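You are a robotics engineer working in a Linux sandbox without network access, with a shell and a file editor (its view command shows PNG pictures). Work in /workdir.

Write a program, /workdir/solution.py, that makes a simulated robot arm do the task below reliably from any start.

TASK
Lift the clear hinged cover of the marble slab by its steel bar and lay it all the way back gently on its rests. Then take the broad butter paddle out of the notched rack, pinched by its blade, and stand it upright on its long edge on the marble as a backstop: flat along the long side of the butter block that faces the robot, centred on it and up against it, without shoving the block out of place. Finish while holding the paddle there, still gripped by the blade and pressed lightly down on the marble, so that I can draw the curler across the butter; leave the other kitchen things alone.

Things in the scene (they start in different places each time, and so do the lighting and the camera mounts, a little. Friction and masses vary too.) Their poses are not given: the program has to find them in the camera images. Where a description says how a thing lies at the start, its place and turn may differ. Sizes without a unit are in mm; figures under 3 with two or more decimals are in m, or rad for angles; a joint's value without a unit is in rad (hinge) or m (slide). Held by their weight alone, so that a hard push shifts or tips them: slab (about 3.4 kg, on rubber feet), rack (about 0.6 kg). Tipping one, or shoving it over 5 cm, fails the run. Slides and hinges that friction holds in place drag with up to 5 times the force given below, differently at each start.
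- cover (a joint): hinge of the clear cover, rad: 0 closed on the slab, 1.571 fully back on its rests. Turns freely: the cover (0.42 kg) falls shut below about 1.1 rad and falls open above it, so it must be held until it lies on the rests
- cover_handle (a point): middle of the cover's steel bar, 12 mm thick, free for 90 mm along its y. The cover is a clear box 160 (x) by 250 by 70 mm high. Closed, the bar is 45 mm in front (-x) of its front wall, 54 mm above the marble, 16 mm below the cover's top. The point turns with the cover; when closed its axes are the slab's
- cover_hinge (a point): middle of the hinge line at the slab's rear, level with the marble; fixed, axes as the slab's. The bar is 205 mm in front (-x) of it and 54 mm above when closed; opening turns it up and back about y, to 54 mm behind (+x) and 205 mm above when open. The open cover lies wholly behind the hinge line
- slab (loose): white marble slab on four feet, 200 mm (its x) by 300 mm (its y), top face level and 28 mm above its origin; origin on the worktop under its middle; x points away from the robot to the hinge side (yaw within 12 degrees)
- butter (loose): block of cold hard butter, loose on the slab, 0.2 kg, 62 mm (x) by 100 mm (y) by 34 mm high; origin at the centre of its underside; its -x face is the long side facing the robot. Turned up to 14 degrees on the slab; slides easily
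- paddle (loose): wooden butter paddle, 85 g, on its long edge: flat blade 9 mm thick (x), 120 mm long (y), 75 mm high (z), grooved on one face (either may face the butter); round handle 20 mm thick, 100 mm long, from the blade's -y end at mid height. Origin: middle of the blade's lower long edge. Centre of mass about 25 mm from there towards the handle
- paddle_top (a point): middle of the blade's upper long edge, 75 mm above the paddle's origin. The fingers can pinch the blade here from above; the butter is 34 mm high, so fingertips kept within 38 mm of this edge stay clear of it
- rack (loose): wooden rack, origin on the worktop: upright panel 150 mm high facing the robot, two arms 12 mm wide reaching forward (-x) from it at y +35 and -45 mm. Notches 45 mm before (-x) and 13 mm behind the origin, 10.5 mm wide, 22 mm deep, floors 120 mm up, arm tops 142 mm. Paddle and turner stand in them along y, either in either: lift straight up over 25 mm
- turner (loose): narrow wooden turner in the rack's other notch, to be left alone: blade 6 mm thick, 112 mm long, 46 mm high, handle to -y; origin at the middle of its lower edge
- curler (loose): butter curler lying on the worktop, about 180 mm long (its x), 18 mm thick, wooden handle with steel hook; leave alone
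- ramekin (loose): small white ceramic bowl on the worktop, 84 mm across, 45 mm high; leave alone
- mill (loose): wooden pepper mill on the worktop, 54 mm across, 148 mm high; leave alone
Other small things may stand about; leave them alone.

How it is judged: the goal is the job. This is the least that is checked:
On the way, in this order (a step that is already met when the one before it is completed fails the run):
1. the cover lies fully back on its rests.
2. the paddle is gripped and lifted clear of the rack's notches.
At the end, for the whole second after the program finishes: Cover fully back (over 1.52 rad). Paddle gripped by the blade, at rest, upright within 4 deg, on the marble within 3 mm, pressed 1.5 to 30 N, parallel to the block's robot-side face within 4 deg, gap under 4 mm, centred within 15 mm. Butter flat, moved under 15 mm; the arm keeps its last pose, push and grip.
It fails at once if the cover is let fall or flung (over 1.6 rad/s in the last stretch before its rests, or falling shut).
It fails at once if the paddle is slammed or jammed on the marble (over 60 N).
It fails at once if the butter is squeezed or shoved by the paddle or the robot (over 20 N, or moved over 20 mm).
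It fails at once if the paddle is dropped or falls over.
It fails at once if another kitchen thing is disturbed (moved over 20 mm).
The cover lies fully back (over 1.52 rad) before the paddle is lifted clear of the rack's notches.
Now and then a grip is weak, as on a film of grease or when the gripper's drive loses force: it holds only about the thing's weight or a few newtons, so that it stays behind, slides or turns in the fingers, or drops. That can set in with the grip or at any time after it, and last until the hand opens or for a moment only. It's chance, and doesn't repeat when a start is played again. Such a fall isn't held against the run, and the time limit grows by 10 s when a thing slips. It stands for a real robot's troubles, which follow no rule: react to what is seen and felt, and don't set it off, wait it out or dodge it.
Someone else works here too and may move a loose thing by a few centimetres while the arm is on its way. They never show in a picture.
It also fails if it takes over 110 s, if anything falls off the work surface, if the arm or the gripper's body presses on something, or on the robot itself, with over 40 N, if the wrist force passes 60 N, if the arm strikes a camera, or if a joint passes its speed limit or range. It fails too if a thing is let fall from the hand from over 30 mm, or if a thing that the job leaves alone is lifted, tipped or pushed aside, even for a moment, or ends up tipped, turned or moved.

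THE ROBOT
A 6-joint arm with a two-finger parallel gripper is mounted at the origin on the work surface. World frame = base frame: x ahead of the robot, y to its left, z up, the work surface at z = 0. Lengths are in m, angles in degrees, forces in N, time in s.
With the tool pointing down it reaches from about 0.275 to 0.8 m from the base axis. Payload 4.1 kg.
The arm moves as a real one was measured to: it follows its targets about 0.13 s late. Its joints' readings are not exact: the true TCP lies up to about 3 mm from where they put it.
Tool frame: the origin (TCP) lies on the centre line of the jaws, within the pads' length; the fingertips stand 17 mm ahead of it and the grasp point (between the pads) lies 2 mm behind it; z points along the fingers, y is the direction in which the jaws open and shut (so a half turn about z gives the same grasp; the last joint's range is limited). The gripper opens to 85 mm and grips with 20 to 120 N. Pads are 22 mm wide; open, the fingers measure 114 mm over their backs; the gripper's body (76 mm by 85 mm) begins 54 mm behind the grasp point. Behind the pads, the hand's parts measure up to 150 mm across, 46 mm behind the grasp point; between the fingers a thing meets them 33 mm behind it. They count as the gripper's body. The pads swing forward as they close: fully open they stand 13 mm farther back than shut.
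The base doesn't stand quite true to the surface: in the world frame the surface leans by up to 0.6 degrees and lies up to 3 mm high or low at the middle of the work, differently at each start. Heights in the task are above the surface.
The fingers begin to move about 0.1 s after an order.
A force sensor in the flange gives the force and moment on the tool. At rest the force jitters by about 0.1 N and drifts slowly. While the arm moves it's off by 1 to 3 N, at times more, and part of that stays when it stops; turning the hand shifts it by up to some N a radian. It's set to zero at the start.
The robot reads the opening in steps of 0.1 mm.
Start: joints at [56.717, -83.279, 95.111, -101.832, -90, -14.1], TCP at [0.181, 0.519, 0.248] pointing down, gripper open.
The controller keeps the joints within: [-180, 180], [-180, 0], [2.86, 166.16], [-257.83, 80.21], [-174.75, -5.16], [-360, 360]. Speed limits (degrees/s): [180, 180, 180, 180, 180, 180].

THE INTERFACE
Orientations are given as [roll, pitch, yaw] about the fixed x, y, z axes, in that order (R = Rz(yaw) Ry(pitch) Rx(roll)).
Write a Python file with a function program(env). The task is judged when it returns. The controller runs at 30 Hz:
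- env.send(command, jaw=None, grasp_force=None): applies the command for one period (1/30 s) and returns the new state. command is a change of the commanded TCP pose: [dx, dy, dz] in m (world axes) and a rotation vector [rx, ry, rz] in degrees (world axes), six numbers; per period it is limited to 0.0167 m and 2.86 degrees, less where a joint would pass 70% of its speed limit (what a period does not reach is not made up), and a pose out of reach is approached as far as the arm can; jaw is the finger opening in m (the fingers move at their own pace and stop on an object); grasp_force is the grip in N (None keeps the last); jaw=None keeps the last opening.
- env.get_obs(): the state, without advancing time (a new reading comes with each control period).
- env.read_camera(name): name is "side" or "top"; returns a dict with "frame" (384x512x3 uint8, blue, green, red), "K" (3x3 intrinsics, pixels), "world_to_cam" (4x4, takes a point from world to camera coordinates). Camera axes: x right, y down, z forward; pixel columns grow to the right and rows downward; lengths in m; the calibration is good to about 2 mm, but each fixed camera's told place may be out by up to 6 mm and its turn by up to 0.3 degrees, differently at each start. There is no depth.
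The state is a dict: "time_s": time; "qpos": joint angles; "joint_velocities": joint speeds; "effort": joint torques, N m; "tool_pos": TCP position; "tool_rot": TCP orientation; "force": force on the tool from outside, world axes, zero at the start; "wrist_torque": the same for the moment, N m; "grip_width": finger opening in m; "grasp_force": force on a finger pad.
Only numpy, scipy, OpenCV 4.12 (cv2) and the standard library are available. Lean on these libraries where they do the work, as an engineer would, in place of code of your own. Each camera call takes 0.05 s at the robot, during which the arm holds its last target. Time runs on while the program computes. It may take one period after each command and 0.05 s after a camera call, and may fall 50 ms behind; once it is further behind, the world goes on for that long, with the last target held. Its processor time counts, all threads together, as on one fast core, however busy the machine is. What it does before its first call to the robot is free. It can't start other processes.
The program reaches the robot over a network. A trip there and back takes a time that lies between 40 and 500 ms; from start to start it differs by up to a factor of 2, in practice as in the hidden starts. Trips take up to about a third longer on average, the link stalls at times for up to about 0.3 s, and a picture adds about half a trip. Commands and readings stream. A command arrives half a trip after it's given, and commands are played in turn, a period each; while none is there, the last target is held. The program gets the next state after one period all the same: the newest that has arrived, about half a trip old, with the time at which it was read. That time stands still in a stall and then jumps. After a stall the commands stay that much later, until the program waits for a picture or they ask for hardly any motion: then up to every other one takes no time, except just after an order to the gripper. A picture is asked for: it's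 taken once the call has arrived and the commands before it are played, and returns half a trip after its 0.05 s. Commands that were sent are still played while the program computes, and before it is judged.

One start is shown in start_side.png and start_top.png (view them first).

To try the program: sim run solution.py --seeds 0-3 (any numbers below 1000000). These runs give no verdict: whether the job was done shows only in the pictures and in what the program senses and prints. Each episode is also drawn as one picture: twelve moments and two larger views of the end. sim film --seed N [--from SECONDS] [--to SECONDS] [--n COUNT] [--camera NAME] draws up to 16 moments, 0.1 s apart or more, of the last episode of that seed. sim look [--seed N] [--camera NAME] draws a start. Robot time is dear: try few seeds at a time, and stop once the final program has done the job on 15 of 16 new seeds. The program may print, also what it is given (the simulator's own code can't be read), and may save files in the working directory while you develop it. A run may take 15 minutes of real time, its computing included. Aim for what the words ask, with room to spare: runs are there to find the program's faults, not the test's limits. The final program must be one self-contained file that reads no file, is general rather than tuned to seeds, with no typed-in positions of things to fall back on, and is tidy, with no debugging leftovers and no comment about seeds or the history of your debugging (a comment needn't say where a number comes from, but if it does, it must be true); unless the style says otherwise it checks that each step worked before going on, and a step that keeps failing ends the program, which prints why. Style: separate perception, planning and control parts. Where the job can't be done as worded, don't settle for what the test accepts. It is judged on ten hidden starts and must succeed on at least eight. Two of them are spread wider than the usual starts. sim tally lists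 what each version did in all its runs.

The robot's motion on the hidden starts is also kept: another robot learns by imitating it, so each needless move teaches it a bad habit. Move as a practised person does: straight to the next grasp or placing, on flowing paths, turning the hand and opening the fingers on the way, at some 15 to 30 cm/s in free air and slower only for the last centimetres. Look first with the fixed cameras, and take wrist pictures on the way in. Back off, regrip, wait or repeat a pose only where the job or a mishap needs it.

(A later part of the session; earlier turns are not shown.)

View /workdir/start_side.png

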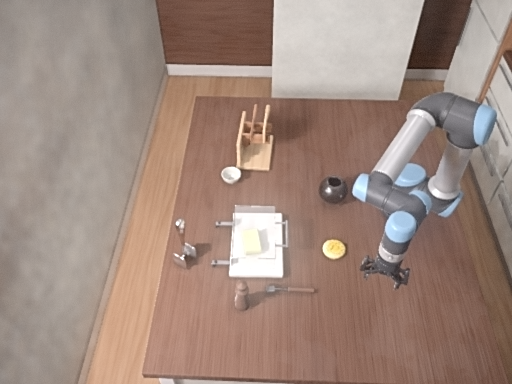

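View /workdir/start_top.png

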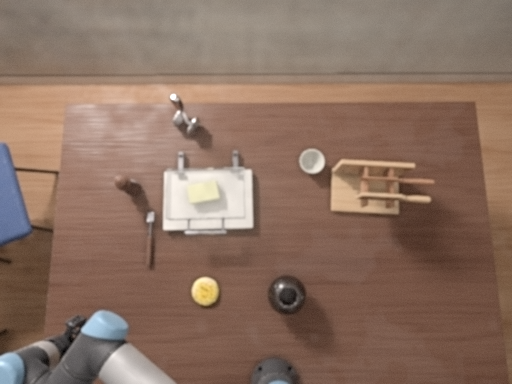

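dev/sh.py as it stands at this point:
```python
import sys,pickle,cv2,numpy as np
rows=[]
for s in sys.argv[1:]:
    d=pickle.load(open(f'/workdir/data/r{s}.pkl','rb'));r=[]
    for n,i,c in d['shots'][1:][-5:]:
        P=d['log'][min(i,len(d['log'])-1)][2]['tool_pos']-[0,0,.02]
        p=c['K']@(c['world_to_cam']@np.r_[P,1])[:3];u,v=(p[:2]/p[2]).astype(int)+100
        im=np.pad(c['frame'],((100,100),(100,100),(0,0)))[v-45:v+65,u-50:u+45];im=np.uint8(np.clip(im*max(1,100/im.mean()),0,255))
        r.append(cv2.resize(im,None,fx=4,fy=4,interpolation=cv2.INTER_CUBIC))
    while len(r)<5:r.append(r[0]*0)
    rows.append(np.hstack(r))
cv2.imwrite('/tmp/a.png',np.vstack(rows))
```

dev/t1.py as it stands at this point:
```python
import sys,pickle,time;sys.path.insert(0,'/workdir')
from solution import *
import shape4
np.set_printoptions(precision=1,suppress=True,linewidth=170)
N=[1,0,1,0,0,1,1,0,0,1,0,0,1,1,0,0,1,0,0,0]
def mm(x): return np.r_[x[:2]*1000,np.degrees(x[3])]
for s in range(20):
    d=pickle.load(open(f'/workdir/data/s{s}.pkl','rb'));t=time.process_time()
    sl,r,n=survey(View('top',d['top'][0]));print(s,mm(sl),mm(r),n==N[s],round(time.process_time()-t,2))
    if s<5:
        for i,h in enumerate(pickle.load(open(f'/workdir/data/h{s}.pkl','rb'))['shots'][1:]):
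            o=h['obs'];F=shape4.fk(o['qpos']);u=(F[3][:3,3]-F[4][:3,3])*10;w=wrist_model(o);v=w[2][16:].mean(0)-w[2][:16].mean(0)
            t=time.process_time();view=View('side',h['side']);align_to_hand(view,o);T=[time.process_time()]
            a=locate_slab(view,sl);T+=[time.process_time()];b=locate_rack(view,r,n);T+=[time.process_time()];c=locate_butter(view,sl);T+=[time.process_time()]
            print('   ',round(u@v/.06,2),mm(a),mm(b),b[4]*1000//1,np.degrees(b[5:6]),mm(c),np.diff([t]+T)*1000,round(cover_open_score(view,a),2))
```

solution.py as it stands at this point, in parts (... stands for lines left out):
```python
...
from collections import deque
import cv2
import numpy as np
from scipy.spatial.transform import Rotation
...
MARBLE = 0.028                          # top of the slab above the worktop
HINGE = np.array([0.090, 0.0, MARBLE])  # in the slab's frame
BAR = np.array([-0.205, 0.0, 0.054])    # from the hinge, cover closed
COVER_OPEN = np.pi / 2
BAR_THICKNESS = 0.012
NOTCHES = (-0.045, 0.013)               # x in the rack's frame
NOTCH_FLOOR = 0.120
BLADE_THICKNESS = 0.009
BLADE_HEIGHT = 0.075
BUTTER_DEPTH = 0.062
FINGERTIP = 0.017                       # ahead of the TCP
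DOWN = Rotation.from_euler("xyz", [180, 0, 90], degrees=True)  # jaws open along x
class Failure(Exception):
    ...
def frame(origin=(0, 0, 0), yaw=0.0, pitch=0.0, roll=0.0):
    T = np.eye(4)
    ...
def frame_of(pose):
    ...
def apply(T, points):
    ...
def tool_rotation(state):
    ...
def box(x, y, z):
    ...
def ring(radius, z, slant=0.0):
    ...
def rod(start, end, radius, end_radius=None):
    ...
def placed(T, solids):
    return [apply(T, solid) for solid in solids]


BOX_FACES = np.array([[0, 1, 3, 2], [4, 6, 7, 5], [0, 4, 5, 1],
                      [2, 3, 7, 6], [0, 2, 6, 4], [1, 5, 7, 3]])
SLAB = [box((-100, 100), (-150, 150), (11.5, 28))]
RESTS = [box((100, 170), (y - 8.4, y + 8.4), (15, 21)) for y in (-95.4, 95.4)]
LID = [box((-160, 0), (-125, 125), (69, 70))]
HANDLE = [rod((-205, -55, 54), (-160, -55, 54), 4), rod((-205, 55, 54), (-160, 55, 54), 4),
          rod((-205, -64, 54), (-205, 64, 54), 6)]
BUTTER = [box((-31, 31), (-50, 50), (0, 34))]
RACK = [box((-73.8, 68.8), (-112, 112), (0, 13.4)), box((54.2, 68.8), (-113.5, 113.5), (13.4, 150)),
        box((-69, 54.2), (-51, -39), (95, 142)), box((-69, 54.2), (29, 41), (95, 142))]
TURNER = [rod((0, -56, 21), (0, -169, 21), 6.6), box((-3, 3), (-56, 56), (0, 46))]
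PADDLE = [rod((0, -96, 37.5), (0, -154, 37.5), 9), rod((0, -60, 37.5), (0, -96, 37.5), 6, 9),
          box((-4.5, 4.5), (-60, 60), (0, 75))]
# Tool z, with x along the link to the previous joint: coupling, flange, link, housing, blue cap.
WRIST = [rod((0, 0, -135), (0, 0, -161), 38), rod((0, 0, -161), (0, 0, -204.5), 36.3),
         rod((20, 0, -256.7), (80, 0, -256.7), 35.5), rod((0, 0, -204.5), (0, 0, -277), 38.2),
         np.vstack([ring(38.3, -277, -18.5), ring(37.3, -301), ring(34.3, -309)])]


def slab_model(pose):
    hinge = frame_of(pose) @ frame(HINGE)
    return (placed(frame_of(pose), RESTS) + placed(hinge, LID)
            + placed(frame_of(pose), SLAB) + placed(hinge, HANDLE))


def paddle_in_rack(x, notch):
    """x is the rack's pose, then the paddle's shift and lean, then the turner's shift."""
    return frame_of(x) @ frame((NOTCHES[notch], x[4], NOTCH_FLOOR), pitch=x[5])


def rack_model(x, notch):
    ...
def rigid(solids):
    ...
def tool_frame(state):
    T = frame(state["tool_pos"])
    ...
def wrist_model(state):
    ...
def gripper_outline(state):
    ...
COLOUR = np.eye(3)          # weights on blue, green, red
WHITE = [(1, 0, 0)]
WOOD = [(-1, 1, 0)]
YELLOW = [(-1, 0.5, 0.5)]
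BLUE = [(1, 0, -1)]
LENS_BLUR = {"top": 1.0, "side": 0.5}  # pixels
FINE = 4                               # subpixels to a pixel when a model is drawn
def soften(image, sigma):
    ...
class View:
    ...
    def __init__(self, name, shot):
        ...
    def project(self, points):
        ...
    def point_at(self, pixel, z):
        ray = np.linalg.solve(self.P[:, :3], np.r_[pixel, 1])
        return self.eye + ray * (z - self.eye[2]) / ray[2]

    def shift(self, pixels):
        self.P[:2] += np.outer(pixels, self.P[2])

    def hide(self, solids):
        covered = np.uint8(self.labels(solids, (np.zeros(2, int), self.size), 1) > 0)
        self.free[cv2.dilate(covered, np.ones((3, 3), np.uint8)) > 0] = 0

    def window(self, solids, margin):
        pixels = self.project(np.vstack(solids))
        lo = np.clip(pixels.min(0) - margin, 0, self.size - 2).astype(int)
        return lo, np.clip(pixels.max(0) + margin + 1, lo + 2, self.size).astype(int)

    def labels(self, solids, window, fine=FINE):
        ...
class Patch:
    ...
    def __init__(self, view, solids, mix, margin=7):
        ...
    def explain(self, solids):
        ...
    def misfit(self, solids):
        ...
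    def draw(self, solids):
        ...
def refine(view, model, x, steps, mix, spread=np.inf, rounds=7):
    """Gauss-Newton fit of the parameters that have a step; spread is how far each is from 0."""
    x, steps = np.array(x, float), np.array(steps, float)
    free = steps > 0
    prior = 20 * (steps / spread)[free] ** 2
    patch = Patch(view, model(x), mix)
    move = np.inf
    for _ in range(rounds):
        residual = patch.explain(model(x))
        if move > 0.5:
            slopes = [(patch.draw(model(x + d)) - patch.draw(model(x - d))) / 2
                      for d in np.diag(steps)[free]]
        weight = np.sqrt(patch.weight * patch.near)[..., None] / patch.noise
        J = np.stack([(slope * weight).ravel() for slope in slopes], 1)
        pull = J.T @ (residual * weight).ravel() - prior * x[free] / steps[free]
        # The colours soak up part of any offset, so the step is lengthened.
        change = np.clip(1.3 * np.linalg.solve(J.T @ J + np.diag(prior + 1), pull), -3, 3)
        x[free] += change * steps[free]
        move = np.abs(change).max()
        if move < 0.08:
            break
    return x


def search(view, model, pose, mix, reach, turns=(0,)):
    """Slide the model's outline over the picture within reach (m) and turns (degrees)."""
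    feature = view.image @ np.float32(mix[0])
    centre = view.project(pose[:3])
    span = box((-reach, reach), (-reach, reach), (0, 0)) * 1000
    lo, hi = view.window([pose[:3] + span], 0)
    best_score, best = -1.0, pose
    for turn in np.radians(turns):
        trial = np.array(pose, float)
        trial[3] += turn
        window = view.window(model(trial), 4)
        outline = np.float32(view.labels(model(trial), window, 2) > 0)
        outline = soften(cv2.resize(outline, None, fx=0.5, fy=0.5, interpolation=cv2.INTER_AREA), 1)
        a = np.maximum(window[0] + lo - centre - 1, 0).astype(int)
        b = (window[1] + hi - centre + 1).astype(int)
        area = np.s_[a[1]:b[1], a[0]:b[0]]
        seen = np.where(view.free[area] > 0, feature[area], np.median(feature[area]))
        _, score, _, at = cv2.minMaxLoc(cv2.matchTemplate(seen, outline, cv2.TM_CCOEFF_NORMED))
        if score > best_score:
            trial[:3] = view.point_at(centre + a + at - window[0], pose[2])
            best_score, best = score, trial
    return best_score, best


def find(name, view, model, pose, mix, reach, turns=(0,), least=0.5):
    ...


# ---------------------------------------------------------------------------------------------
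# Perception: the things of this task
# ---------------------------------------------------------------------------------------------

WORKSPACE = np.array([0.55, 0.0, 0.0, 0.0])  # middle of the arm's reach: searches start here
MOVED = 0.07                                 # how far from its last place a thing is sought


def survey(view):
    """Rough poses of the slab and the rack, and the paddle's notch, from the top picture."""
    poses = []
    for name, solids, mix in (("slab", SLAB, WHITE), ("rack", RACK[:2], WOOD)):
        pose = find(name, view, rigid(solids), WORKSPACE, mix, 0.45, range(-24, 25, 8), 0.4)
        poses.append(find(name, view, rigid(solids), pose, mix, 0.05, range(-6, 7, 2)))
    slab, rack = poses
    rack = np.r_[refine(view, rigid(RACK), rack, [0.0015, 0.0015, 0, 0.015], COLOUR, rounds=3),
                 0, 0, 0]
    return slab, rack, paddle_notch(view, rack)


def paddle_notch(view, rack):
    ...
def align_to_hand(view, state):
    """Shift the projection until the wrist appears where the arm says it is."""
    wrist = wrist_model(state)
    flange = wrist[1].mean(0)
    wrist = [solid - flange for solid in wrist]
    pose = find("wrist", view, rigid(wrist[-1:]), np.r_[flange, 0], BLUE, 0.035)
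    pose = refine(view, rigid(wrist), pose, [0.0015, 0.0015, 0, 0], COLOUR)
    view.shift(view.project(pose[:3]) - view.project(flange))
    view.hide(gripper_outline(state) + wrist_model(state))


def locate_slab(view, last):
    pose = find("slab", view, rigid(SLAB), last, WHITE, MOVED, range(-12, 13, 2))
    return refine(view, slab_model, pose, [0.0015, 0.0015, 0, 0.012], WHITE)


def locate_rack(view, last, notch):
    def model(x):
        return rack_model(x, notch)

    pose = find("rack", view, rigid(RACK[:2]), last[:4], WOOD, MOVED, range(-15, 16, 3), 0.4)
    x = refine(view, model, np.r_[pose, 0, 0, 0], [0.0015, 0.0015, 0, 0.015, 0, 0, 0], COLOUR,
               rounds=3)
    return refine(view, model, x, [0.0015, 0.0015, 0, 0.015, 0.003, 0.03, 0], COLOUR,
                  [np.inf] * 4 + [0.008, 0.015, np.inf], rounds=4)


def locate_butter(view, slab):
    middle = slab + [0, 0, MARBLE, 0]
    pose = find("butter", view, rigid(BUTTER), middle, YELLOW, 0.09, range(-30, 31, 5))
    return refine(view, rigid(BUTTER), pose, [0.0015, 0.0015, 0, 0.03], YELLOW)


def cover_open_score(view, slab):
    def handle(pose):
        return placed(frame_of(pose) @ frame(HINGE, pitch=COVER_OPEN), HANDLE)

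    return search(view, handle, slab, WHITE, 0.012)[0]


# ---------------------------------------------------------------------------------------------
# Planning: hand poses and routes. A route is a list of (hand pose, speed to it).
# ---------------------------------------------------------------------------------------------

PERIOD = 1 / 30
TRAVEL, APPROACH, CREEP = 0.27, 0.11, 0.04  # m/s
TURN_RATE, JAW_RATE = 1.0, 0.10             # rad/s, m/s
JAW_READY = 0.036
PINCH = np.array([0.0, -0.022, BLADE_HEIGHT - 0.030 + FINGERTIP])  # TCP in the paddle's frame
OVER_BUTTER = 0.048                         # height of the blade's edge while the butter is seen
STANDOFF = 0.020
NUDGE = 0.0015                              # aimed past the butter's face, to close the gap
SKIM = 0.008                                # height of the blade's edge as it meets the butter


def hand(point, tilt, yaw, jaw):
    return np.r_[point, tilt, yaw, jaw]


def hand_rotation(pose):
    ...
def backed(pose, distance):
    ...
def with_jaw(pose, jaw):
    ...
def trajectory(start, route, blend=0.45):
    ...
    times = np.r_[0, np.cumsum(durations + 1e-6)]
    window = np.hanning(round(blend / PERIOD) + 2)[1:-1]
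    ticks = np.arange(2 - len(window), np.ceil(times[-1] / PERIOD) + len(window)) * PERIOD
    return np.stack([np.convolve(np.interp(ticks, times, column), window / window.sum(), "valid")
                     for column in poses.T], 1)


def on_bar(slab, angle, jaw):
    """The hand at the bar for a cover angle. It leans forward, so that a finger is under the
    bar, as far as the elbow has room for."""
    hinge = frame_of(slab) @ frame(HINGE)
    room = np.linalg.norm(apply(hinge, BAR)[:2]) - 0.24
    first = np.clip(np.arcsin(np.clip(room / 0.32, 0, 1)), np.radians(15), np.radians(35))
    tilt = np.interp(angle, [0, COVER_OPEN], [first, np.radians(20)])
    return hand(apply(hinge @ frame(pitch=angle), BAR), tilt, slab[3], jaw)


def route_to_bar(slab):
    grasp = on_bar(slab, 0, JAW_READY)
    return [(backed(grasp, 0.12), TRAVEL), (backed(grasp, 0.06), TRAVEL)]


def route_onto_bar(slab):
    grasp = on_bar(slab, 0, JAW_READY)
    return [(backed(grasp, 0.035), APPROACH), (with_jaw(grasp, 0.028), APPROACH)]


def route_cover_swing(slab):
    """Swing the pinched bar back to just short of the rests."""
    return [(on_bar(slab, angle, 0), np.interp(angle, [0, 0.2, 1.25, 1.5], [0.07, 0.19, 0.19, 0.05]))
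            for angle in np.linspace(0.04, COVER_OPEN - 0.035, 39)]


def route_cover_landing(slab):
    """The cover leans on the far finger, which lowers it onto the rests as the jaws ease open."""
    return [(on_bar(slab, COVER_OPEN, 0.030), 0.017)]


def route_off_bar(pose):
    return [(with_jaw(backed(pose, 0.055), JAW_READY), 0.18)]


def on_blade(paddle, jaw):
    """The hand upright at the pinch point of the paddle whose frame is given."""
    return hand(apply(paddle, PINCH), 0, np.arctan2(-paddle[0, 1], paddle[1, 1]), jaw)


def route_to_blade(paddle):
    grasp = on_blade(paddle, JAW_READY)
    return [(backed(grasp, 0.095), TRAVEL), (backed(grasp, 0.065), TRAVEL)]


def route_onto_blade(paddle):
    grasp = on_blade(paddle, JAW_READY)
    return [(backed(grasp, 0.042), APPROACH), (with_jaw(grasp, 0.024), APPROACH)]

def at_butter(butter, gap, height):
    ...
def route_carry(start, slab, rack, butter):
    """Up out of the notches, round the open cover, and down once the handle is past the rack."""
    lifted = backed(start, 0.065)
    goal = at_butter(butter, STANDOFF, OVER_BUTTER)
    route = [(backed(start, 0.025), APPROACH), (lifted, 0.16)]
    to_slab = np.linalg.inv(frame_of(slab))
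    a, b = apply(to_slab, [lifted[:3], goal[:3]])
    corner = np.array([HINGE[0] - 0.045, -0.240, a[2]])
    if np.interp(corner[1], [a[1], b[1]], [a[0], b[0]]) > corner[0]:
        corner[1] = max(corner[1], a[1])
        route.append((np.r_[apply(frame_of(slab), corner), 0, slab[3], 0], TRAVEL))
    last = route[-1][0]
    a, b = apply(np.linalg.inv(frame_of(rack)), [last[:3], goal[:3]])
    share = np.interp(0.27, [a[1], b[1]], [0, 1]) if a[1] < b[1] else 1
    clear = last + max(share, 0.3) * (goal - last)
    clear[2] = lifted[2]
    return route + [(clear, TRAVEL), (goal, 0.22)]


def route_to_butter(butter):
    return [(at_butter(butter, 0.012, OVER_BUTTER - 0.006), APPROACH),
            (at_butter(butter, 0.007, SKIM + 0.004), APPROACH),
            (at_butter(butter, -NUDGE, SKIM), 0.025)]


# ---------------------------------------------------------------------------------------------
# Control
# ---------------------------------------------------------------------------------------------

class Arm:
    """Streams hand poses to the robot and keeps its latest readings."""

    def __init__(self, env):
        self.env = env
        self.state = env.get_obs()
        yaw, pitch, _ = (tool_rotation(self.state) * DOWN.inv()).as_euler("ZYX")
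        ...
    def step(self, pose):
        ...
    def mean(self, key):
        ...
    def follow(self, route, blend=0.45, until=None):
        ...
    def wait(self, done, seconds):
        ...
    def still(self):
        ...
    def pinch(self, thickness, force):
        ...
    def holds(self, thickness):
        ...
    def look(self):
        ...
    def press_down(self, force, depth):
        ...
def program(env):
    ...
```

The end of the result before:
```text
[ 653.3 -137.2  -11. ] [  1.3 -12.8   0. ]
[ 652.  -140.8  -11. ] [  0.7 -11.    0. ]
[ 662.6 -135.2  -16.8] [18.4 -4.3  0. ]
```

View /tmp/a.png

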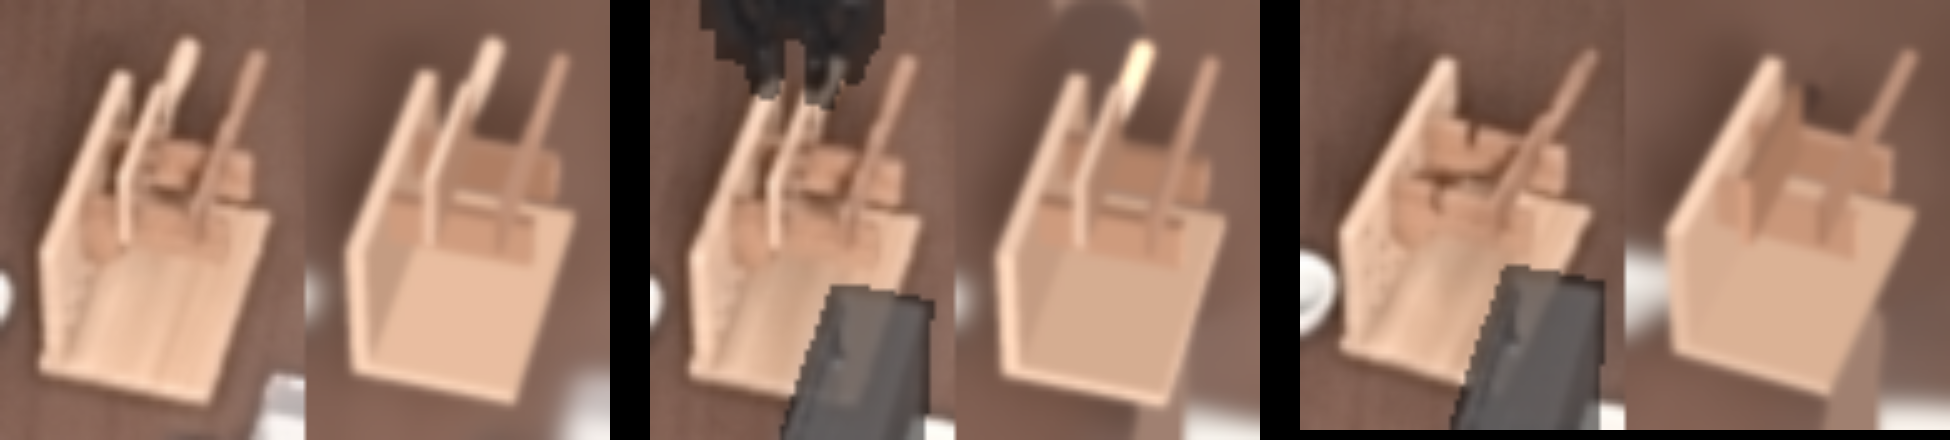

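```bash
cd /workdir; python3 - <<'E'
s=open('solution.py').read()
def rep(a,b):
    global s
    assert s.count(a)==1,a
    s=s.replace(a,b)
def between(a,b,new):
    global s
    i=s.index(a);j=s.index(b,i) if b else len(s)
    s=s[:i]+new+s[j:]
rep('''LID = [box((-160, 0), (-125, 125), (69, 70))]
''','''LID = [box((-160, 0), (-125, 125), (69, 70))]
COVER = [box((-160, 0), (-125, 125), (0, 70))]
''')
between('def slab_model','def paddle_in_rack','''def cover_frame(slab, angle):
    return frame_of(slab) @ frame(HINGE, pitch=angle)


def closed_slab_model(pose):
    cover = cover_frame(pose, 0)
    return (placed(frame_of(pose), RESTS) + placed(cover, LID)
            + placed(frame_of(pose), SLAB) + placed(cover, HANDLE))


def open_cover_model(pose):
    return placed(cover_frame(pose, COVER_OPEN), COVER + HANDLE)


def open_slab_model(pose):
    return placed(frame_of(pose), SLAB) + open_cover_model(pose)


''')
between('def search(','def find(','''def correlation(image, visible, template):
    """Normalised correlation of the template with the image's visible pixels."""
    def sums(a, b):
        return cv2.matchTemplate(a, b, cv2.TM_CCORR)

    image = (image - image.mean()) * visible
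    ones = np.ones_like(template)
    n = np.maximum(sums(visible, ones), 1)
    i, t = sums(image, ones), sums(visible, template)
    spread = ((sums(image ** 2, ones) - i * i / n).clip(1)
              * (sums(visible, template ** 2) - t * t / n).clip(1))
    return (sums(image, template) - i * t / n) / np.sqrt(spread) * (t > 0.3 * template.sum())


def search(view, model, pose, mix, reach, turns):
    """Slide the model's outline over the picture within reach (m) and turns (degrees)."""
    feature = view.image @ np.float32(mix[0])
    centre = view.project(pose[:3])
    lo, hi = view.window([pose[:3] + reach * box((-1000, 1000), (-1000, 1000), (0, 0))], 0)
    best_score, best = -1.0, pose
    for turn in np.radians(turns):
        trial = np.array(pose, float)
        trial[3] += turn
        window = view.window(model(trial), 4)
        outline = np.float32(view.labels(model(trial), window, 2) > 0)
        outline = soften(cv2.resize(outline, None, fx=0.5, fy=0.5, interpolation=cv2.INTER_AREA), 1)
        a = np.maximum(window[0] + lo - centre - 1, 0).astype(int)
        b = (window[1] + hi - centre + 1).astype(int)
        area = np.s_[a[1]:b[1], a[0]:b[0]]
        if view.free[area].all():
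            scores = cv2.matchTemplate(feature[area], outline, cv2.TM_CCOEFF_NORMED)
        else:
            scores = correlation(feature[area], view.free[area], outline)
        _, score, _, at = cv2.minMaxLoc(scores)
        if score > best_score:
            trial[:3] = view.point_at(centre + a + at - window[0], pose[2])
            best_score, best = score, trial
    return best_score, best


def likeliest(view, models, mix):
    """Index of the model that explains the picture best."""
    patch = Patch(view, sum(models, []), mix)
    return int(np.argmin([patch.misfit(model) for model in models]))


''')
between('def locate_slab','# ----','''def locate_slab(view, last):
    """The slab's pose, and whether its cover is open."""
    pose = find("slab", view, rigid(SLAB), last, WHITE, MOVED, range(-12, 13, 3))
    models = (closed_slab_model, open_slab_model)
    is_open = likeliest(view, [model(pose) for model in models], WHITE)
    return refine(view, models[is_open], pose, [0.0015, 0.0015, 0, 0.012], WHITE), bool(is_open)


def locate_rack(view, last, notch):
    """The rack's pose with the places of the paddle and the turner in it."""
    def model(x):
        return rack_model(x, notch)

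    start = np.r_[last[:4], 0, 0, 0]
    x = find("rack", view, model, start, WOOD, MOVED, range(-15, 16, 3), 0.4)
    x = refine(view, model, x, [0.0015, 0.0015, 0, 0.015, 0, 0, 0], COLOUR, rounds=4)
    shifts = [np.r_[x[:4], shift, 0, 0] for shift in np.arange(-0.024, 0.025, 0.012)]
    x = shifts[likeliest(view, [model(shifted) for shifted in shifts], COLOUR)]
    return refine(view, model, x, [0.0015, 0.0015, 0, 0.015, 0.003, 0.03, 0], COLOUR,
                  [np.inf] * 5 + [0.015, np.inf], rounds=4)


def paddle_is_racked(view, rack, notch):
    full = rack_model(rack, notch)
    return likeliest(view, [full, full[:-len(PADDLE)]], COLOUR) == 0


def locate_butter(view, slab):
    middle = slab + [0, 0, MARBLE, 0]
    pose = find("butter", view, rigid(BUTTER), middle, YELLOW, 0.09, range(-30, 31, 5))
    return refine(view, rigid(BUTTER), pose, [0.0015, 0.0015, 0, 0.03], YELLOW)


def locate_held_paddle(view, paddle, butter):
    """How far the paddle is from the frame it should have: across the blade, and up."""
    def model(x):
        return rigid(BUTTER)(butter) + placed(paddle @ frame((x[0], 0, x[1])), PADDLE[-1:])

    slides = [(0, z) for z in np.arange(-0.030, 0.007, 0.006)]
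    x = slides[likeliest(view, [model(slide) for slide in slides], COLOUR)]
    return refine(view, model, x, [0.0015, 0.002], COLOUR)


''')
rep("PINCH = np.array([0.0, -0.022, BLADE_HEIGHT - 0.030 + FINGERTIP])  # TCP in the paddle's frame",
"""JAW_CRADLE = 0.0145                         # just clear of the bar
JAW_LOOSE = 0.017                           # frees the standing blade but cannot let it topple
# The TCP in the paddle's frame: above the centre of mass, the fingertips 28 mm down the blade.
PINCH = np.array([0.0, -0.024, BLADE_HEIGHT - 0.028 + FINGERTIP])""")
between('def on_bar','def on_blade','''def on_bar(slab, angle, jaw):
    """The hand at the bar for a cover angle.

    It leans forward as far as the elbow has room for, so that a finger is under the bar. It starts
    deep and draws back as the bar turns on that finger, or friction would wedge the bar.
    """
    room = np.linalg.norm(apply(cover_frame(slab, 0), BAR)[:2]) - 0.24
    first = np.clip(np.arcsin(np.clip(room / 0.32, 0, 1)), np.radians(15), np.radians(38))
    tilt = np.interp(angle, [0, COVER_OPEN], [first, np.radians(20)])
    pose = hand(apply(cover_frame(slab, angle), BAR), tilt, slab[3], jaw)
    return backed(pose, np.interp(angle, [0, 0.65], [-0.007, 0]))


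def route_to_bar(slab):
    grasp = on_bar(slab, 0, JAW_READY)
    return [(backed(grasp, 0.125), TRAVEL), (backed(grasp, 0.065), TRAVEL)]


def route_open_cover(slab):
    """Cradle the bar, lift, pinch it well before the balance point, and swing it back.

    At the end the cover leans on the far finger, which lowers it the last millimetres onto the
    rests as the jaws ease open; that way the hand never presses it against them.
    """
    grasp = on_bar(slab, 0, JAW_READY)
    route = [(backed(grasp, 0.040), APPROACH), (with_jaw(grasp, 0.028), APPROACH),
             (with_jaw(grasp, 0.018), CREEP)]
    for angle in np.linspace(0.01, COVER_OPEN - 0.035, 40):
        jaw = np.interp(angle, [0.55, 0.8, 1.4, COVER_OPEN - 0.035],
                        [JAW_CRADLE, 0.005, 0.005, BAR_THICKNESS - 0.002])
        speed = np.interp(angle, [0, 0.25, 1.25, 1.5], [0.02, 0.19, 0.19, 0.05])
        route.append((on_bar(slab, angle, jaw), speed))
    return route + [(on_bar(slab, COVER_OPEN, 0.032), 0.012)]


def route_back_off(pose):
    return [(with_jaw(backed(pose, 0.055), JAW_READY), 0.18)]


''')
rep('''def route_to_blade(paddle):
    grasp = on_blade(paddle, JAW_READY)
    return [(backed(grasp, 0.095), TRAVEL), (backed(grasp, 0.065), TRAVEL)]
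''','''def over_blade(paddle):
    return backed(on_blade(paddle, JAW_READY), 0.070)


def route_to_blade(paddle):
    return [(backed(over_blade(paddle), 0.025), TRAVEL), (over_blade(paddle), TRAVEL)]


def held_paddle(pose):
    """The frame that the paddle should have in the hand."""
    return frame(pose[:3], pose[4]) @ frame(-PINCH)
''')
rep("lifted = backed(start, 0.065)","lifted = backed(start, 0.075)")
between('def route_to_butter','# ----','''def route_to_butter(butter, sag):
    """Down in front of the butter and up to its face, the blade hanging lower by sag."""
    return [(at_butter(butter, 0.012, max(OVER_BUTTER - 0.006, sag + 0.020)), APPROACH),
            (at_butter(butter, 0.007, sag + SKIM + 0.004), APPROACH),
            (at_butter(butter, -NUDGE, sag + SKIM), 0.025)]


def placing_errors(paddle, butter):
    """The gap, the offset along the butter's face and the angle to it."""
    T = np.linalg.inv(frame_of(butter)) @ paddle
    return -T[0, 3] - (BUTTER_DEPTH + BLADE_THICKNESS) / 2, T[1, 3], np.arctan2(T[1, 0], T[0, 0])


''')
between('class Arm:',None,'''BAR_GRIP, BLADE_GRIP, HARD_GRIP = 20.0, 40.0, 120.0  # N
PRESS = 8.0                                 # N on the marble at the end
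STIFFNESS = 14000.0                         # N/m, of the arm against its target
LEAD = 0.0015                               # bounds the overshoot, whatever the link's delay


class Arm:
    """Streams hand poses to the robot and keeps its latest readings."""

    def __init__(self, env):
        self.env = env
        self.state = env.get_obs()
        yaw, pitch, _ = (tool_rotation(self.state) * DOWN.inv()).as_euler("ZYX")
        self.pose = hand(self.state["tool_pos"], -pitch, yaw, self.state["grip_width"])
        self.velocity = np.zeros(6)
        self.grip = BAR_GRIP
        self.recent = deque([self.state], maxlen=3)

    def step(self, pose):
        turn = (hand_rotation(pose) * hand_rotation(self.pose).inv()).as_rotvec(degrees=True)
        self.state = self.env.send(np.r_[pose[:3] - self.pose[:3], turn], jaw=float(pose[5]),
                                   grasp_force=self.grip)
        self.velocity = pose - self.pose
        self.pose = np.array(pose)
        self.recent.append(self.state)

    def follow(self, route, blend=0.45, unless=None):
        """Run a route; brake and return False if unless() comes true on the way."""
        for pose in trajectory(self.pose, route, blend):
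            self.step(pose)
            if unless and unless():
                velocity = with_jaw(self.velocity, 0)
                for share in np.linspace(0.85, 0, 7):
                    self.step(self.pose + share * velocity)
                return False
        return True

    def wait(self, done, seconds):
        for _ in range(round(seconds / PERIOD)):
            if done():
                return True
            self.step(self.pose)
        return done()

    def lift_force(self):
        return np.mean([state["force"][2] for state in self.recent])

    def empty(self, thickness):
        return self.state["grip_width"] < thickness - 0.004

    def firm(self):
        return max(state["grasp_force"] for state in self.recent) > 0.5 * BLADE_GRIP

    def pinch_blade(self):
        """Close gently; True once the fingers hold the blade firmly."""
        def closed():
            return self.firm() and self.state["grip_width"] < BLADE_THICKNESS + 0.002

        self.grip = BLADE_GRIP
        self.follow([(with_jaw(self.pose, 0), CREEP)], blend=0.15)
        return self.wait(closed, 1.2) and not self.empty(BLADE_THICKNESS)

    def loosen(self):
        """Open just clear of the blade, and wait until the fingers have done so."""
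        self.step(with_jaw(self.pose, max(self.state["grip_width"], 0)))
        self.follow([(with_jaw(self.pose, JAW_LOOSE), CREEP)], blend=0.15)
        self.wait(lambda: self.state["grip_width"] > JAW_LOOSE - 0.003, 1.2)

    def look(self):
        """A side picture, its projection corrected by the wrist that it shows."""
        view = View("side", self.env.read_camera("side"))
        self.recent.clear()
        self.step(self.pose)
        state = dict(self.state, tool_pos=self.pose[:3],
                     tool_rot=hand_rotation(self.pose).as_euler("xyz", degrees=True))
        align_to_hand(view, state)
        return view

    def press_down(self, zero, floor, unless):
        """Sink until the support pushes back, then lean on it lightly; False if it never does."""
        while self.lift_force() - zero < 0.55 * PRESS:
            if self.state["tool_pos"][2] < floor + LEAD or unless():
                return False
            lower = max(self.pose[2] - 0.010 * PERIOD, self.state["tool_pos"][2] - LEAD)
            self.step(np.r_[self.pose[:2], min(lower, self.pose[2]), self.pose[3:]])
        height = self.state["tool_pos"][2] - PRESS / STIFFNESS
        self.follow([(np.r_[self.pose[:2], height, self.pose[3:]], CREEP)], blend=0.15)
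        return True


# ---------------------------------------------------------------------------------------------
# The job
# ---------------------------------------------------------------------------------------------

TRIES = 4


class Job:
    def __init__(self, env):
        self.arm = Arm(env)
        self.slab, self.rack, self.notch = survey(View("top", env.read_camera("top")))
        self.butter = None
        self.slipped = False

    def run(self):
        view = self.open_cover()
        for _ in range(TRIES):
            if self.fetch_paddle(view) and self.stand_paddle():
                return
            print("The paddle slipped from the fingers; going back for it.")
            self.arm.follow(route_back_off(self.arm.pose)[:0] + [(over_blade(self.racked_paddle()), APPROACH)])
            view = self.look()
        raise Failure("the paddle keeps slipping out of the fingers")

    def racked_paddle(self):
        return paddle_in_rack(self.rack, self.notch)

    def look(self):
        """Take a picture and bring the slab and its cover up to date."""
        view = self.arm.look()
        self.slab, self.cover_open = locate_slab(view, self.slab)
        print("slab", self.slab, self.cover_open)
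        if self.cover_open:
            view.hide(open_cover_model(self.slab))
        return view

    def open_cover(self):
        """Ends above the paddle, and returns the picture that shows the cover open."""
        arm = self.arm
        for _ in range(TRIES):
            arm.follow(route_to_bar(self.slab))
            self.look()
            if not self.cover_open:
                swing = route_open_cover(self.slab)
                if not arm.follow(swing, 0.35, unless=lambda: arm.empty(BAR_THICKNESS)):
                    print("The bar slipped from the fingers.")
            arm.follow(route_back_off(arm.pose) + route_to_blade(self.racked_paddle()))
            view = self.look()
            if self.cover_open:
                return view
        raise Failure("the cover does not stay open")

    def lost_paddle(self):
        """Watch the grip: squeeze harder if it fades, and tell whether the paddle is gone."""
        if not self.arm.firm():
            self.slipped = True
            self.arm.grip = HARD_GRIP
        return self.arm.empty(BLADE_THICKNESS)

    def fetch_paddle(self, view):
        """From above the paddle to above the marble; False if the paddle is lost on the way."""
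        arm = self.arm
        self.butter = locate_butter(view, self.slab)
        self.rack = locate_rack(view, self.rack, self.notch)
        print("rack", self.rack, "butter", self.butter)
        if not paddle_is_racked(view, self.rack, self.notch):
            raise Failure("the paddle is not in the rack")
        arm.follow(route_onto_blade(self.racked_paddle()))
        self.grip_blade()
        carry = route_carry(arm.pose, self.slab, self.rack, self.butter)
        return arm.follow(carry, unless=self.lost_paddle)

    def grip_blade(self):
        for _ in range(TRIES):
            if self.arm.pinch_blade():
                self.slipped = False
                return
            self.arm.loosen()
        raise Failure("cannot get a firm grip on the blade")

    def see_paddle_and_butter(self):
        """Update the butter's pose; return how far the blade hangs below where it should."""
        view = self.arm.look()
        view.hide(open_cover_model(self.slab))
        free = view.free.copy()
        paddle = held_paddle(self.arm.pose)
        view.hide(placed(paddle, PADDLE + [box((-4.5, 4.5), (-60, 60), (-30, 0))]))
        self.butter = locate_butter(view, self.slab)
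        view.free = free
        x = locate_held_paddle(view, paddle, self.butter)
        print("butter", self.butter, "held", x, "errors", np.array(placing_errors(paddle, self.butter)))
        return -x[1]

    def stand_paddle(self):
        """Stand the paddle against the butter and press; False if the paddle is lost."""
        arm = self.arm
        sag = self.see_paddle_and_butter()
        zero = arm.lift_force()
        self.slipped |= sag > 0.006
        if self.lost_paddle():
            return False
        if not arm.follow(route_to_butter(self.butter, sag if sag > 0.006 else 0), 0.35, unless=self.lost_paddle):
            return False
        for _ in range(TRIES):
            level = at_butter(self.butter, 0, 0)[2]
            pressed = arm.press_down(zero, level - 0.009, lambda: self.lost_paddle() or self.slipped and arm.state["tool_pos"][2] < level - 0.002)
            if self.lost_paddle():
                return False
            print("pressed", pressed, self.slipped, arm.state["tool_pos"][2] - level, arm.state["time_s"])
            if pressed and not self.slipped:
                self.see_paddle_and_butter()
                print("force", arm.lift_force() - zero)
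                if not self.lost_paddle() and not self.slipped:
                    return True
            arm.loosen()
            arm.follow([(np.r_[arm.pose[:2], level, arm.pose[3:]], CREEP)], 0.25)
            self.grip_blade()
        raise Failure("the paddle keeps sliding in the fingers when it is pressed down")


def program(env):
    try:
        Job(env).run()
    except Failure as failure:
        print(f"Stopped: {failure}.")
''')
open('solution.py','w').write(s)
E
cat > dev/replay.py <<'E'
import sys,pickle,time;sys.path.insert(0,'/workdir')
from solution import *
np.set_printoptions(precision=1,suppress=True,linewidth=170)
def mm(x): return np.r_[x[:2]*1000,np.degrees(x[3])]
for s in sys.argv[1:]:
  d=pickle.load(open(f'/workdir/data/r{s}.pkl','rb'))
  sl,r,n=survey(View('top',d['shots'][0][2]))
  for k,(_,i,c) in enumerate(d['shots'][1:]):
    t=time.process_time();o=d['log'][i][2];v=View('side',c);align_to_hand(v,o);sl,op=locate_slab(v,sl)
    if op: v.hide(open_cover_model(sl))
    x=locate_rack(v,r,n)
    print(s,k,mm(sl),op,mm(x),x[4:6]*1000,paddle_is_racked(v,x,n),end=' ')
    b=locate_butter(v,sl);print(mm(b),end=' ')
    if k>1: print(locate_held_paddle(v,held_paddle(np.r_[o['tool_pos'],0,np.radians(o['tool_rot'][2]-90),0]),b)*1000,end='')
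    print(round(time.process_time()-t,2))
E
OPENBLAS_NUM_THREADS=1 python3 dev/replay.py 0 1
```

```text
0 0 [484.6 180.8 -10.8] False [ 653.3 -137.   -11. ] [  1.4 -11.9] True [508.2 197.3  -5.2] 0.79
0 1 [484.9 181.1 -11. ] False [ 662.5 -140.6  -15.1] [36.4  3. ] True [509.1 198.7  -5.8] 0.87
0 2 [483.6 183.3 -10.9] False [ 670.5 -138.6  -20.5] [39.4  6.9] True [509.6 200.9  -3.7] [-1.1 -7. ]1.22
0 3 [484.  181.4 -10.9] False [ 670.6 -141.7  -20.4] [39.6  6.6] True [506.5 200.    0.9] [ 2.5 -8.3]1.05
1 0 [484.3 275.   10.3] False [ 564.  -288.1   -2.2] [-5.8 14.4] True [492.  279.7   8.5] 0.62
1 1 [484.7 279.6  10.3] False [ 565.7 -288.2   -2.1] [-8.8 15. ] True [493.6 278.    8.9] 0.51
1 2 [483.3 274.7  10.4] False [ 561.8 -287.9   -2.3] [-6.  12.4] True [491.1 279.8   8.6] [ 1.  11.7]1.0
1 3 [484.4 269.8  10.6] False [ 562.3 -302.    -2.4] [ 2.3 10.8] True [492.6 268.3   6.4] [ -4.  -38.7]0.89
```

```bash
cd /workdir; cat > dev/ed.py <<'E'
s=open('/workdir/solution.py').read()
def rep(a,b):
    global s
    assert s.count(a)==1,(s.count(a),a)
    s=s.replace(a,b)
def between(a,b,new):
    global s
    i=s.index(a);j=s.index(b,i) if b else len(s)
    s=s[:i]+new+s[j:]
def save(): open('/workdir/solution.py','w').write(s)
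E
cd dev; python3 - <<'E'
from ed import *
rep('''    def hide(self, solids):
        covered = np.uint8(self.labels(solids, (np.zeros(2, int), self.size), 1) > 0)
        self.free[cv2.dilate(covered, np.ones((3, 3), np.uint8)) > 0] = 0
''','''    def mask(self, solids, grow=0):
        covered = np.uint8(self.labels(solids, (np.zeros(2, int), self.size), 1) > 0)
        return cv2.dilate(covered, np.ones((2 * grow + 1,) * 2, np.uint8)) > 0

    def hide(self, solids):
        self.free[self.mask(solids, 1)] = 0
''')
between('def locate_slab','def locate_rack','''def cover_greyness(view, slab):
    """Where the open cover would be: 0 if that has the hue of its surroundings, 1 the marble's."""
    def hue(mask):
        pixels = view.image[mask & (view.free > 0)]
        return np.median(pixels[:, 0] / (pixels[:, 2] + 1))

    cover, shut = open_cover_model(slab), view.mask(closed_slab_model(slab), 2)
    around = hue(view.mask(cover, 10) & ~view.mask(cover, 3) & ~shut)
    return (hue(view.mask(cover) & ~shut) - around) / (hue(view.mask(rigid(SLAB)(slab))) - around)


def locate_slab(view, last):
    """The slab's pose, and whether its cover is open."""
    pose = find("slab", view, rigid(SLAB), last, WHITE, MOVED, range(-12, 13, 3))
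    is_open = cover_greyness(view, pose) > 0.35
    model = open_slab_model if is_open else closed_slab_model
    return refine(view, model, pose, [0.0015, 0.0015, 0, 0.012], WHITE), is_open


''')
between('def paddle_is_racked','def locate_butter','')
rep('''        if not paddle_is_racked(view, self.rack, self.notch):
            raise Failure("the paddle is not in the rack")
''','')
save()
E
sed -i 's/paddle_is_racked(v,x,n)/round(cover_greyness(v,sl),2)/' replay.py; OPENBLAS_NUM_THREADS=1 python3 replay.py 0 1
cat > t3.py <<'E'
import sys,pickle,time;sys.path.insert(0,'/workdir')
from solution import *
np.set_printoptions(precision=1,suppress=True,linewidth=170)
def mm(x): return np.r_[x[:2]*1000,np.degrees(x[3])]
for s in range(20):
    d=pickle.load(open(f'/workdir/data/s{s}.pkl','rb'))
    sl,r,n=survey(View('top',d['top'][0]));v=View('side',d['side'][0]);align_to_hand(v,d['obs'])
    a,op=locate_slab(v,sl);g=cover_greyness(v,a);v.hide(open_cover_model(a))
    m=lambda x:rack_model(x,n)
    s1,x1=search(v,m,r,WOOD,MOVED,range(-15,16,3));s2,x2=search(v,rigid(RACK[:2]),r,WOOD,MOVED,range(-15,16,3))
    x=locate_rack(v,r,n)
    print(s,round(g,2),mm(a-sl),mm(x-r),x[4:6]*1000,round(s1,2),mm(x1-x),round(s2,2),mm(x2-x))
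E
OPENBLAS_NUM_THREADS=1 python3 t3.py
```

```text
0 0 [484.6 180.8 -10.8] False [ 653.3 -137.   -11. ] [  1.4 -11.9] 0.01 [508.2 197.3  -5.2] 0.54
0 1 [485.7 180.8 -11. ] True [ 652.2 -138.6  -10.8] [ -0.4 -12.9] nan [509.4 198.9  -6.2] 0.65
0 2 [484.4 182.6 -11. ] True [ 662.6 -135.3  -16.9] [41.9  6.7] nan [508.9 200.5  -3.7] [-1.3 -2.8]1.21
0 3 [484.7 180.5 -11.1] True [ 663.1 -138.3  -16.9] [41.5  6.3] nan [505.7 201.7  -8.3] [ 2.3 -5.7]1.16
1 0 [484.3 275.   10.3] False [ 564.  -288.1   -2.2] [-5.8 14.4] -0.02 [492.  279.7   8.5] 0.64
1 1 [485.3 279.7  10.1] True [ 565.7 -288.2   -2.1] [-8.8 15. ] nan [493.7 277.8   8.7] 0.69
1 2 [483.7 275.9  10.3] True [ 561.8 -287.9   -2.3] [-6.  12.4] nan [491.1 280.    8.5] [ 1.1 11.6]1.04
1 3 [484.8 271.   10.6] True [ 562.3 -302.    -2.4] [ 2.3 10.8] nan [492.7 268.3   6.4] [ -4.  -38.7]0.87
0 0.0 [-7.7 -1.7  1.1] [-7.2  2.8 -0. ] [  1.2 -10.1] 0.96 [2.4 3.  0. ] 0.82 [-1.6 -3.4 -3. ]
1 -0.01 [-5.9 -7.4 -1.8] [-4.9  8.2 -0.1] [-4.8 16.4] 0.85 [ 0.2 -1.5  0.1] 0.8 [ 0.2 -1.5  0.1]
2 -0.0 [-12.5  -2.3   0.5] [-12.4   0.6  -0.2] [  1.5 -12.3] 0.97 [-1.4  4.9  0.2] 0.85 [-1.2 -1.3  0.2]
3 0.02 [-2.6  2.3 -0.4] [-3.6  3.6 -0.3] [ -0.2 -17.7] 0.94 [-1.6  9.3  0.3] 0.88 [-1.3  2.8  0.3]
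4 0.04 [-2.4  0.9  0.5] [2.7 3.9 0.2] [ 3.8 12. ] 0.95 [ 1.8  9.8 -0.2] 0.85 [-2.8  2.9 -0.2]
5 0.0 [-9.   4.1  0.8] [-2.9 12.2  0.1] [0.4 2.1] 0.89 [ 3.2  8.1 -0.1] 0.86 [ 3.1  1.4 -0.1]
6 -0.04 [ 6.5 -4.4  1.2] [ 4.9  1.9 -0.8] [ -6.3 -10.1] 0.92 [-0.4 -1.6  0.8] 0.85 [-0.4 -1.6  0.8]
7 0.02 [ 0.5  1.6 -0.3] [ 1.2  4.8 -0.2] [ 1.  -6.5] 0.93 [-1.   7.6  0.2] 0.87 [-1.1  1.4  0.2]
8 0.13 [-2.4  4.1 -1.3] [-1.5  9.6  0.1] [-3.7  1. ] 0.91 [ 1.5 -9.6 -0.1] 0.83 [ -3.  -16.1  -0.1]
9 0.05 [-16.1   4.1   0.6] [-11.8   3.2   0.2] [3.3 4.4] 0.94 [ 2.3  2.9 -0.2] 0.87 [-2.4 -4.5 -0.2]
10 0.1 [-2.3 -0.   0.1] [0.7 2.7 0.3] [1.1 1.2] 0.94 [-0.5 -8.9 -0.3] 0.83 [ -4.2 -28.2  -0.3]
11 0.1 [ 4.2  8.8 -0.8] [ 1.7  9.  -0.5] [ 0.2 15.5] 0.94 [2.9 3.4 0.5] 0.84 [-1.6  3.4 -2.5]
12 0.06 [-7.5  4.   0.8] [-3.2  4.6 -0. ] [1.2 8.2] 0.9 [3.2 1.9 0. ] 0.81 [-1.4  1.7 -3. ]
13 0.01 [-12.6   1.1   0.7] [-6.7 20.7 -0.3] [-14.9  10.8] 0.86 [ 1.4 -0.5  0.3] 0.86 [ 1.6 -7.3 -2.7]
14 0.03 [-5.  -0.1 -1.8] [-4.7  3.1 -0.2] [ 1.2 -2.6] 0.87 [ 0.4 -9.7  0.2] 0.84 [  0.7 -16.1   0.2]
15 0.01 [-6.3  2.5 -0.5] [-4.5 15.  -0.2] [0.2 6.7] 0.89 [-0.4 -1.6  0.2] 0.82 [-0.3 -8.5  0.2]
16 -0.01 [-5.3 11.3  0.2] [-5.5 20.5 -0.1] [-10.   13.1] 0.86 [ 1.1 -8.2  0.1] 0.78 [  1.1 -14.3   0.1]
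17 0.01 [ 7.  -6.   1.1] [ 9.9  8.6 -0.2] [-4.  -5.8] 0.92 [-0.8 -1.9  0.2] 0.87 [-0.8 -1.9  0.2]
18 0.01 [-6.7 -1.   0.2] [-4.   0.5 -0.7] [ 2.3 -9.9] 0.9 [-0.6 -0.6  0.7] 0.84 [-0.6 -0.6 -2.3]
19 -0.0 [-8.9 -5.2 -0.2] [-8.  -0.5 -0.3] [-0.6 -8.8] 0.95 [-0.8 -6.5  0.3] 0.83 [  2.4 -73.2   3.3]
numpy/_core/fromnumeric.py:3860: RuntimeWarning: Mean of empty slice.
  return _methods._mean(a, axis=axis, dtype=dtype,
numpy/_core/_methods.py:144: RuntimeWarning: invalid value encountered in divide
  ret = ret.dtype.type(ret / rcount)
```

```bash
cd /workdir/dev; python3 - <<'E'
from ed import *
import ed
rep('''MOVED = 0.07 ''','''POSE_STEPS = [0.002, 0.0035, 0, 0.015]       # about half a pixel each in the side picture
MOVED = 0.07 ''')
rep("pose = refine(view, rigid(wrist), pose, [0.0015, 0.0015, 0, 0], COLOUR)","pose = refine(view, rigid(wrist), pose, POSE_STEPS[:3] + [0], COLOUR)")
rep("[0.0015, 0.0015, 0, 0.012]","POSE_STEPS")
rep("[0.0015, 0.0015, 0, 0.015, 0, 0, 0], COLOUR, rounds=4","POSE_STEPS + [0, 0, 0], COLOUR")
rep("[0.0015, 0.0015, 0, 0.015, 0.003, 0.03, 0]","POSE_STEPS + [0.004, 0.03, 0]")
rep("[0.0015, 0.0015, 0, 0.03]","POSE_STEPS[:3] + [0.04]")
rep("rack, [0.0015, 0.0015, 0, 0.015], COLOUR, rounds=3),\n                 0, 0, 0]","rack, POSE_STEPS, COLOUR, rounds=3), 0, 0, 0]")
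rep("[0.0015, 0.002], COLOUR","[0.002, 0.004], COLOUR")
rep("-3, 3)\n        x[free]","-2, 2)\n        x[free]")
rep("move < 0.08","move < 0.05")
save()
E
sed -i 's/^    print(s,round(g,2).*/    y=refine(v,m,np.r_[x1[:4],0,0,0],POSE_STEPS+[0,0,0],COLOUR,rounds=15);z=refine(v,m,np.r_[x2[:4],0,0,0],POSE_STEPS+[0,0,0],COLOUR,rounds=15);w=refine(v,m,np.r_[x1[:4],0,0,0],POSE_STEPS+[0,0,0],WOOD,rounds=15)\n    print(s,mm(a-sl),mm(x-r),x[4:6]*1000,mm(x1-r),mm(y-r),mm(z-r),mm(w-r))/' t3.py;  OPENBLAS_NUM_THREADS=1 python3 t3.py
```

```text
0 [-7.6 -1.7  1.1] [-7.2  2.3  0.1] [  1.3 -11.4] [-4.8  5.8  0. ] [-7.1  2.8  0.1] [-7.3  2.4  0.1] [-4.7  5.  -0.4]
1 [-5.8 -7.2 -1.8] [-4.8  6.7 -0.2] [-3.  14.8] [-4.7  6.7  0. ] [-4.5  6.4 -0.2] [-4.5  6.4 -0.2] [-4.6  7.6 -0.2]
2 [-12.6  -2.3   0.5] [-12.4   0.6  -0.2] [  1.5 -11.6] [-13.8   5.5   0. ] [-12.5   1.5  -0.3] [-12.6   0.5  -0.3] [-12.5   5.3  -0.3]
3 [-2.7  2.4 -0.5] [-3.6  3.7 -0.2] [  0.1 -20.2] [-5.3 13.   0. ] [-3.9  3.9 -0.3] [-3.9  3.8 -0.3] [-3.9 10.6 -0.3]
4 [-2.4  0.9  0.5] [2.7 3.6 0.3] [ 3.7 12.5] [ 4.6 13.7  0. ] [3.  5.7 0.3] [2.9 3.9 0.2] [ 4.4 10.8 -0.2]
5 [-9.1  4.2  0.7] [-3.  12.1  0.1] [0.6 2.6] [ 0.3 20.3  0. ] [-2.5 16.6  0.2] [-3.1 11.2  0. ] [-0.4 19.  -0.3]
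6 [ 6.6 -4.4  1.2] [ 5.   1.8 -0.8] [-5.7 -8.3] [4.5 0.3 0. ] [ 5.   0.2 -0.9] [ 5.   0.5 -0.9] [ 5.7  0.5 -0.8]
7 [ 0.6  1.4 -0.3] [ 1.2  5.1 -0.2] [ 0.8 -8.3] [ 0.3 12.4  0. ] [ 1.4  7.2 -0.2] [ 1.1  4.9 -0.3] [ 1.3 11.6 -0.2]
8 [-2.3  4.2 -1.3] [-1.4 10.1  0.1] [-3.5  2.7] [ 0. -0.  0.] [-1.4  9.4  0.1] [-1.4  9.5  0.1] [-0.1  3.5 -0.1]
9 [-16.2   4.1   0.6] [-11.7   3.3   0.2] [3.4 4.8] [-9.5  6.1  0. ] [-11.5   3.8   0.2] [-11.7   3.    0.2] [-9.6  6.7 -0.1]
10 [-2.3 -0.1  0.1] [0.8 2.5 0.3] [1.3 2.5] [ 0.3 -6.3  0. ] [0.9 2.6 0.3] [ -0.3 -11.8   0.2] [ 0.7 -4.5 -0.1]
11 [ 4.1  8.8 -0.8] [ 1.6  9.2 -0.4] [ 0.2 14.4] [ 4.6 12.5  0. ] [ 2.   9.6 -0.5] [ 1.8  9.5 -0.4] [ 3.9 12.3 -0.4]
12 [-7.6  3.9  0.8] [-3.2  4.8 -0.1] [0.7 8.5] [-0.   6.5  0. ] [-3.   5.2 -0.1] [-3.1  5.6 -0. ] [-1.5  7.2 -0.6]
13 [-12.5   2.2   0.8] [-6.3 20.1 -0.6] [-14.2   8. ] [-5.4 20.2  0. ] [-6.  18.9 -0.5] [-5.6 13.5 -0.9] [-6.  17.8  0.2]
14 [-5.   0.1 -1.8] [-4.8  2.8 -0.1] [ 1.4 -2.4] [-4.2 -6.6  0. ] [-4.8  2.7 -0.2] [-4.7  2.9 -0.2] [-4.4 -4.1  0.1]
15 [-6.5  2.8 -0.6] [-4.9 15.3 -0. ] [0.2 7.3] [-4.9 13.4  0. ] [-4.5 14.  -0.2] [-4.3  8.3 -0.1] [-5.  11.6  0.1]
16 [-5.3 11.4  0.3] [-5.7 20.4 -0. ] [-9.8 13.5] [-4.4 12.3  0. ] [-5.5 19.5 -0. ] [-5.5 18.5 -0. ] [-4.9 14.5 -0.3]
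17 [ 7.  -6.   1.1] [ 9.7  8.1 -0.3] [-2.5 -6.9] [9.1 6.7 0. ] [ 9.6  7.6 -0.4] [ 9.6  7.6 -0.4] [ 9.6  5.3 -0.4]
18 [-6.9 -1.2  0.2] [-3.1  0.4 -1.2] [  2.8 -15.1] [-4.6 -0.1  0. ] [-3.7  0.5 -0.8] [-3.3  1.1 -1.3] [-4.7  1.2 -0.5]
19 [-8.8 -5.3 -0.2] [-8.  -0.7 -0.3] [-0.7 -8.7] [-8.9 -7.   0. ] [-8.1 -0.9 -0.3] [-11.4 -58.1  -1.5] [-7.9 -5.  -0.3]
```

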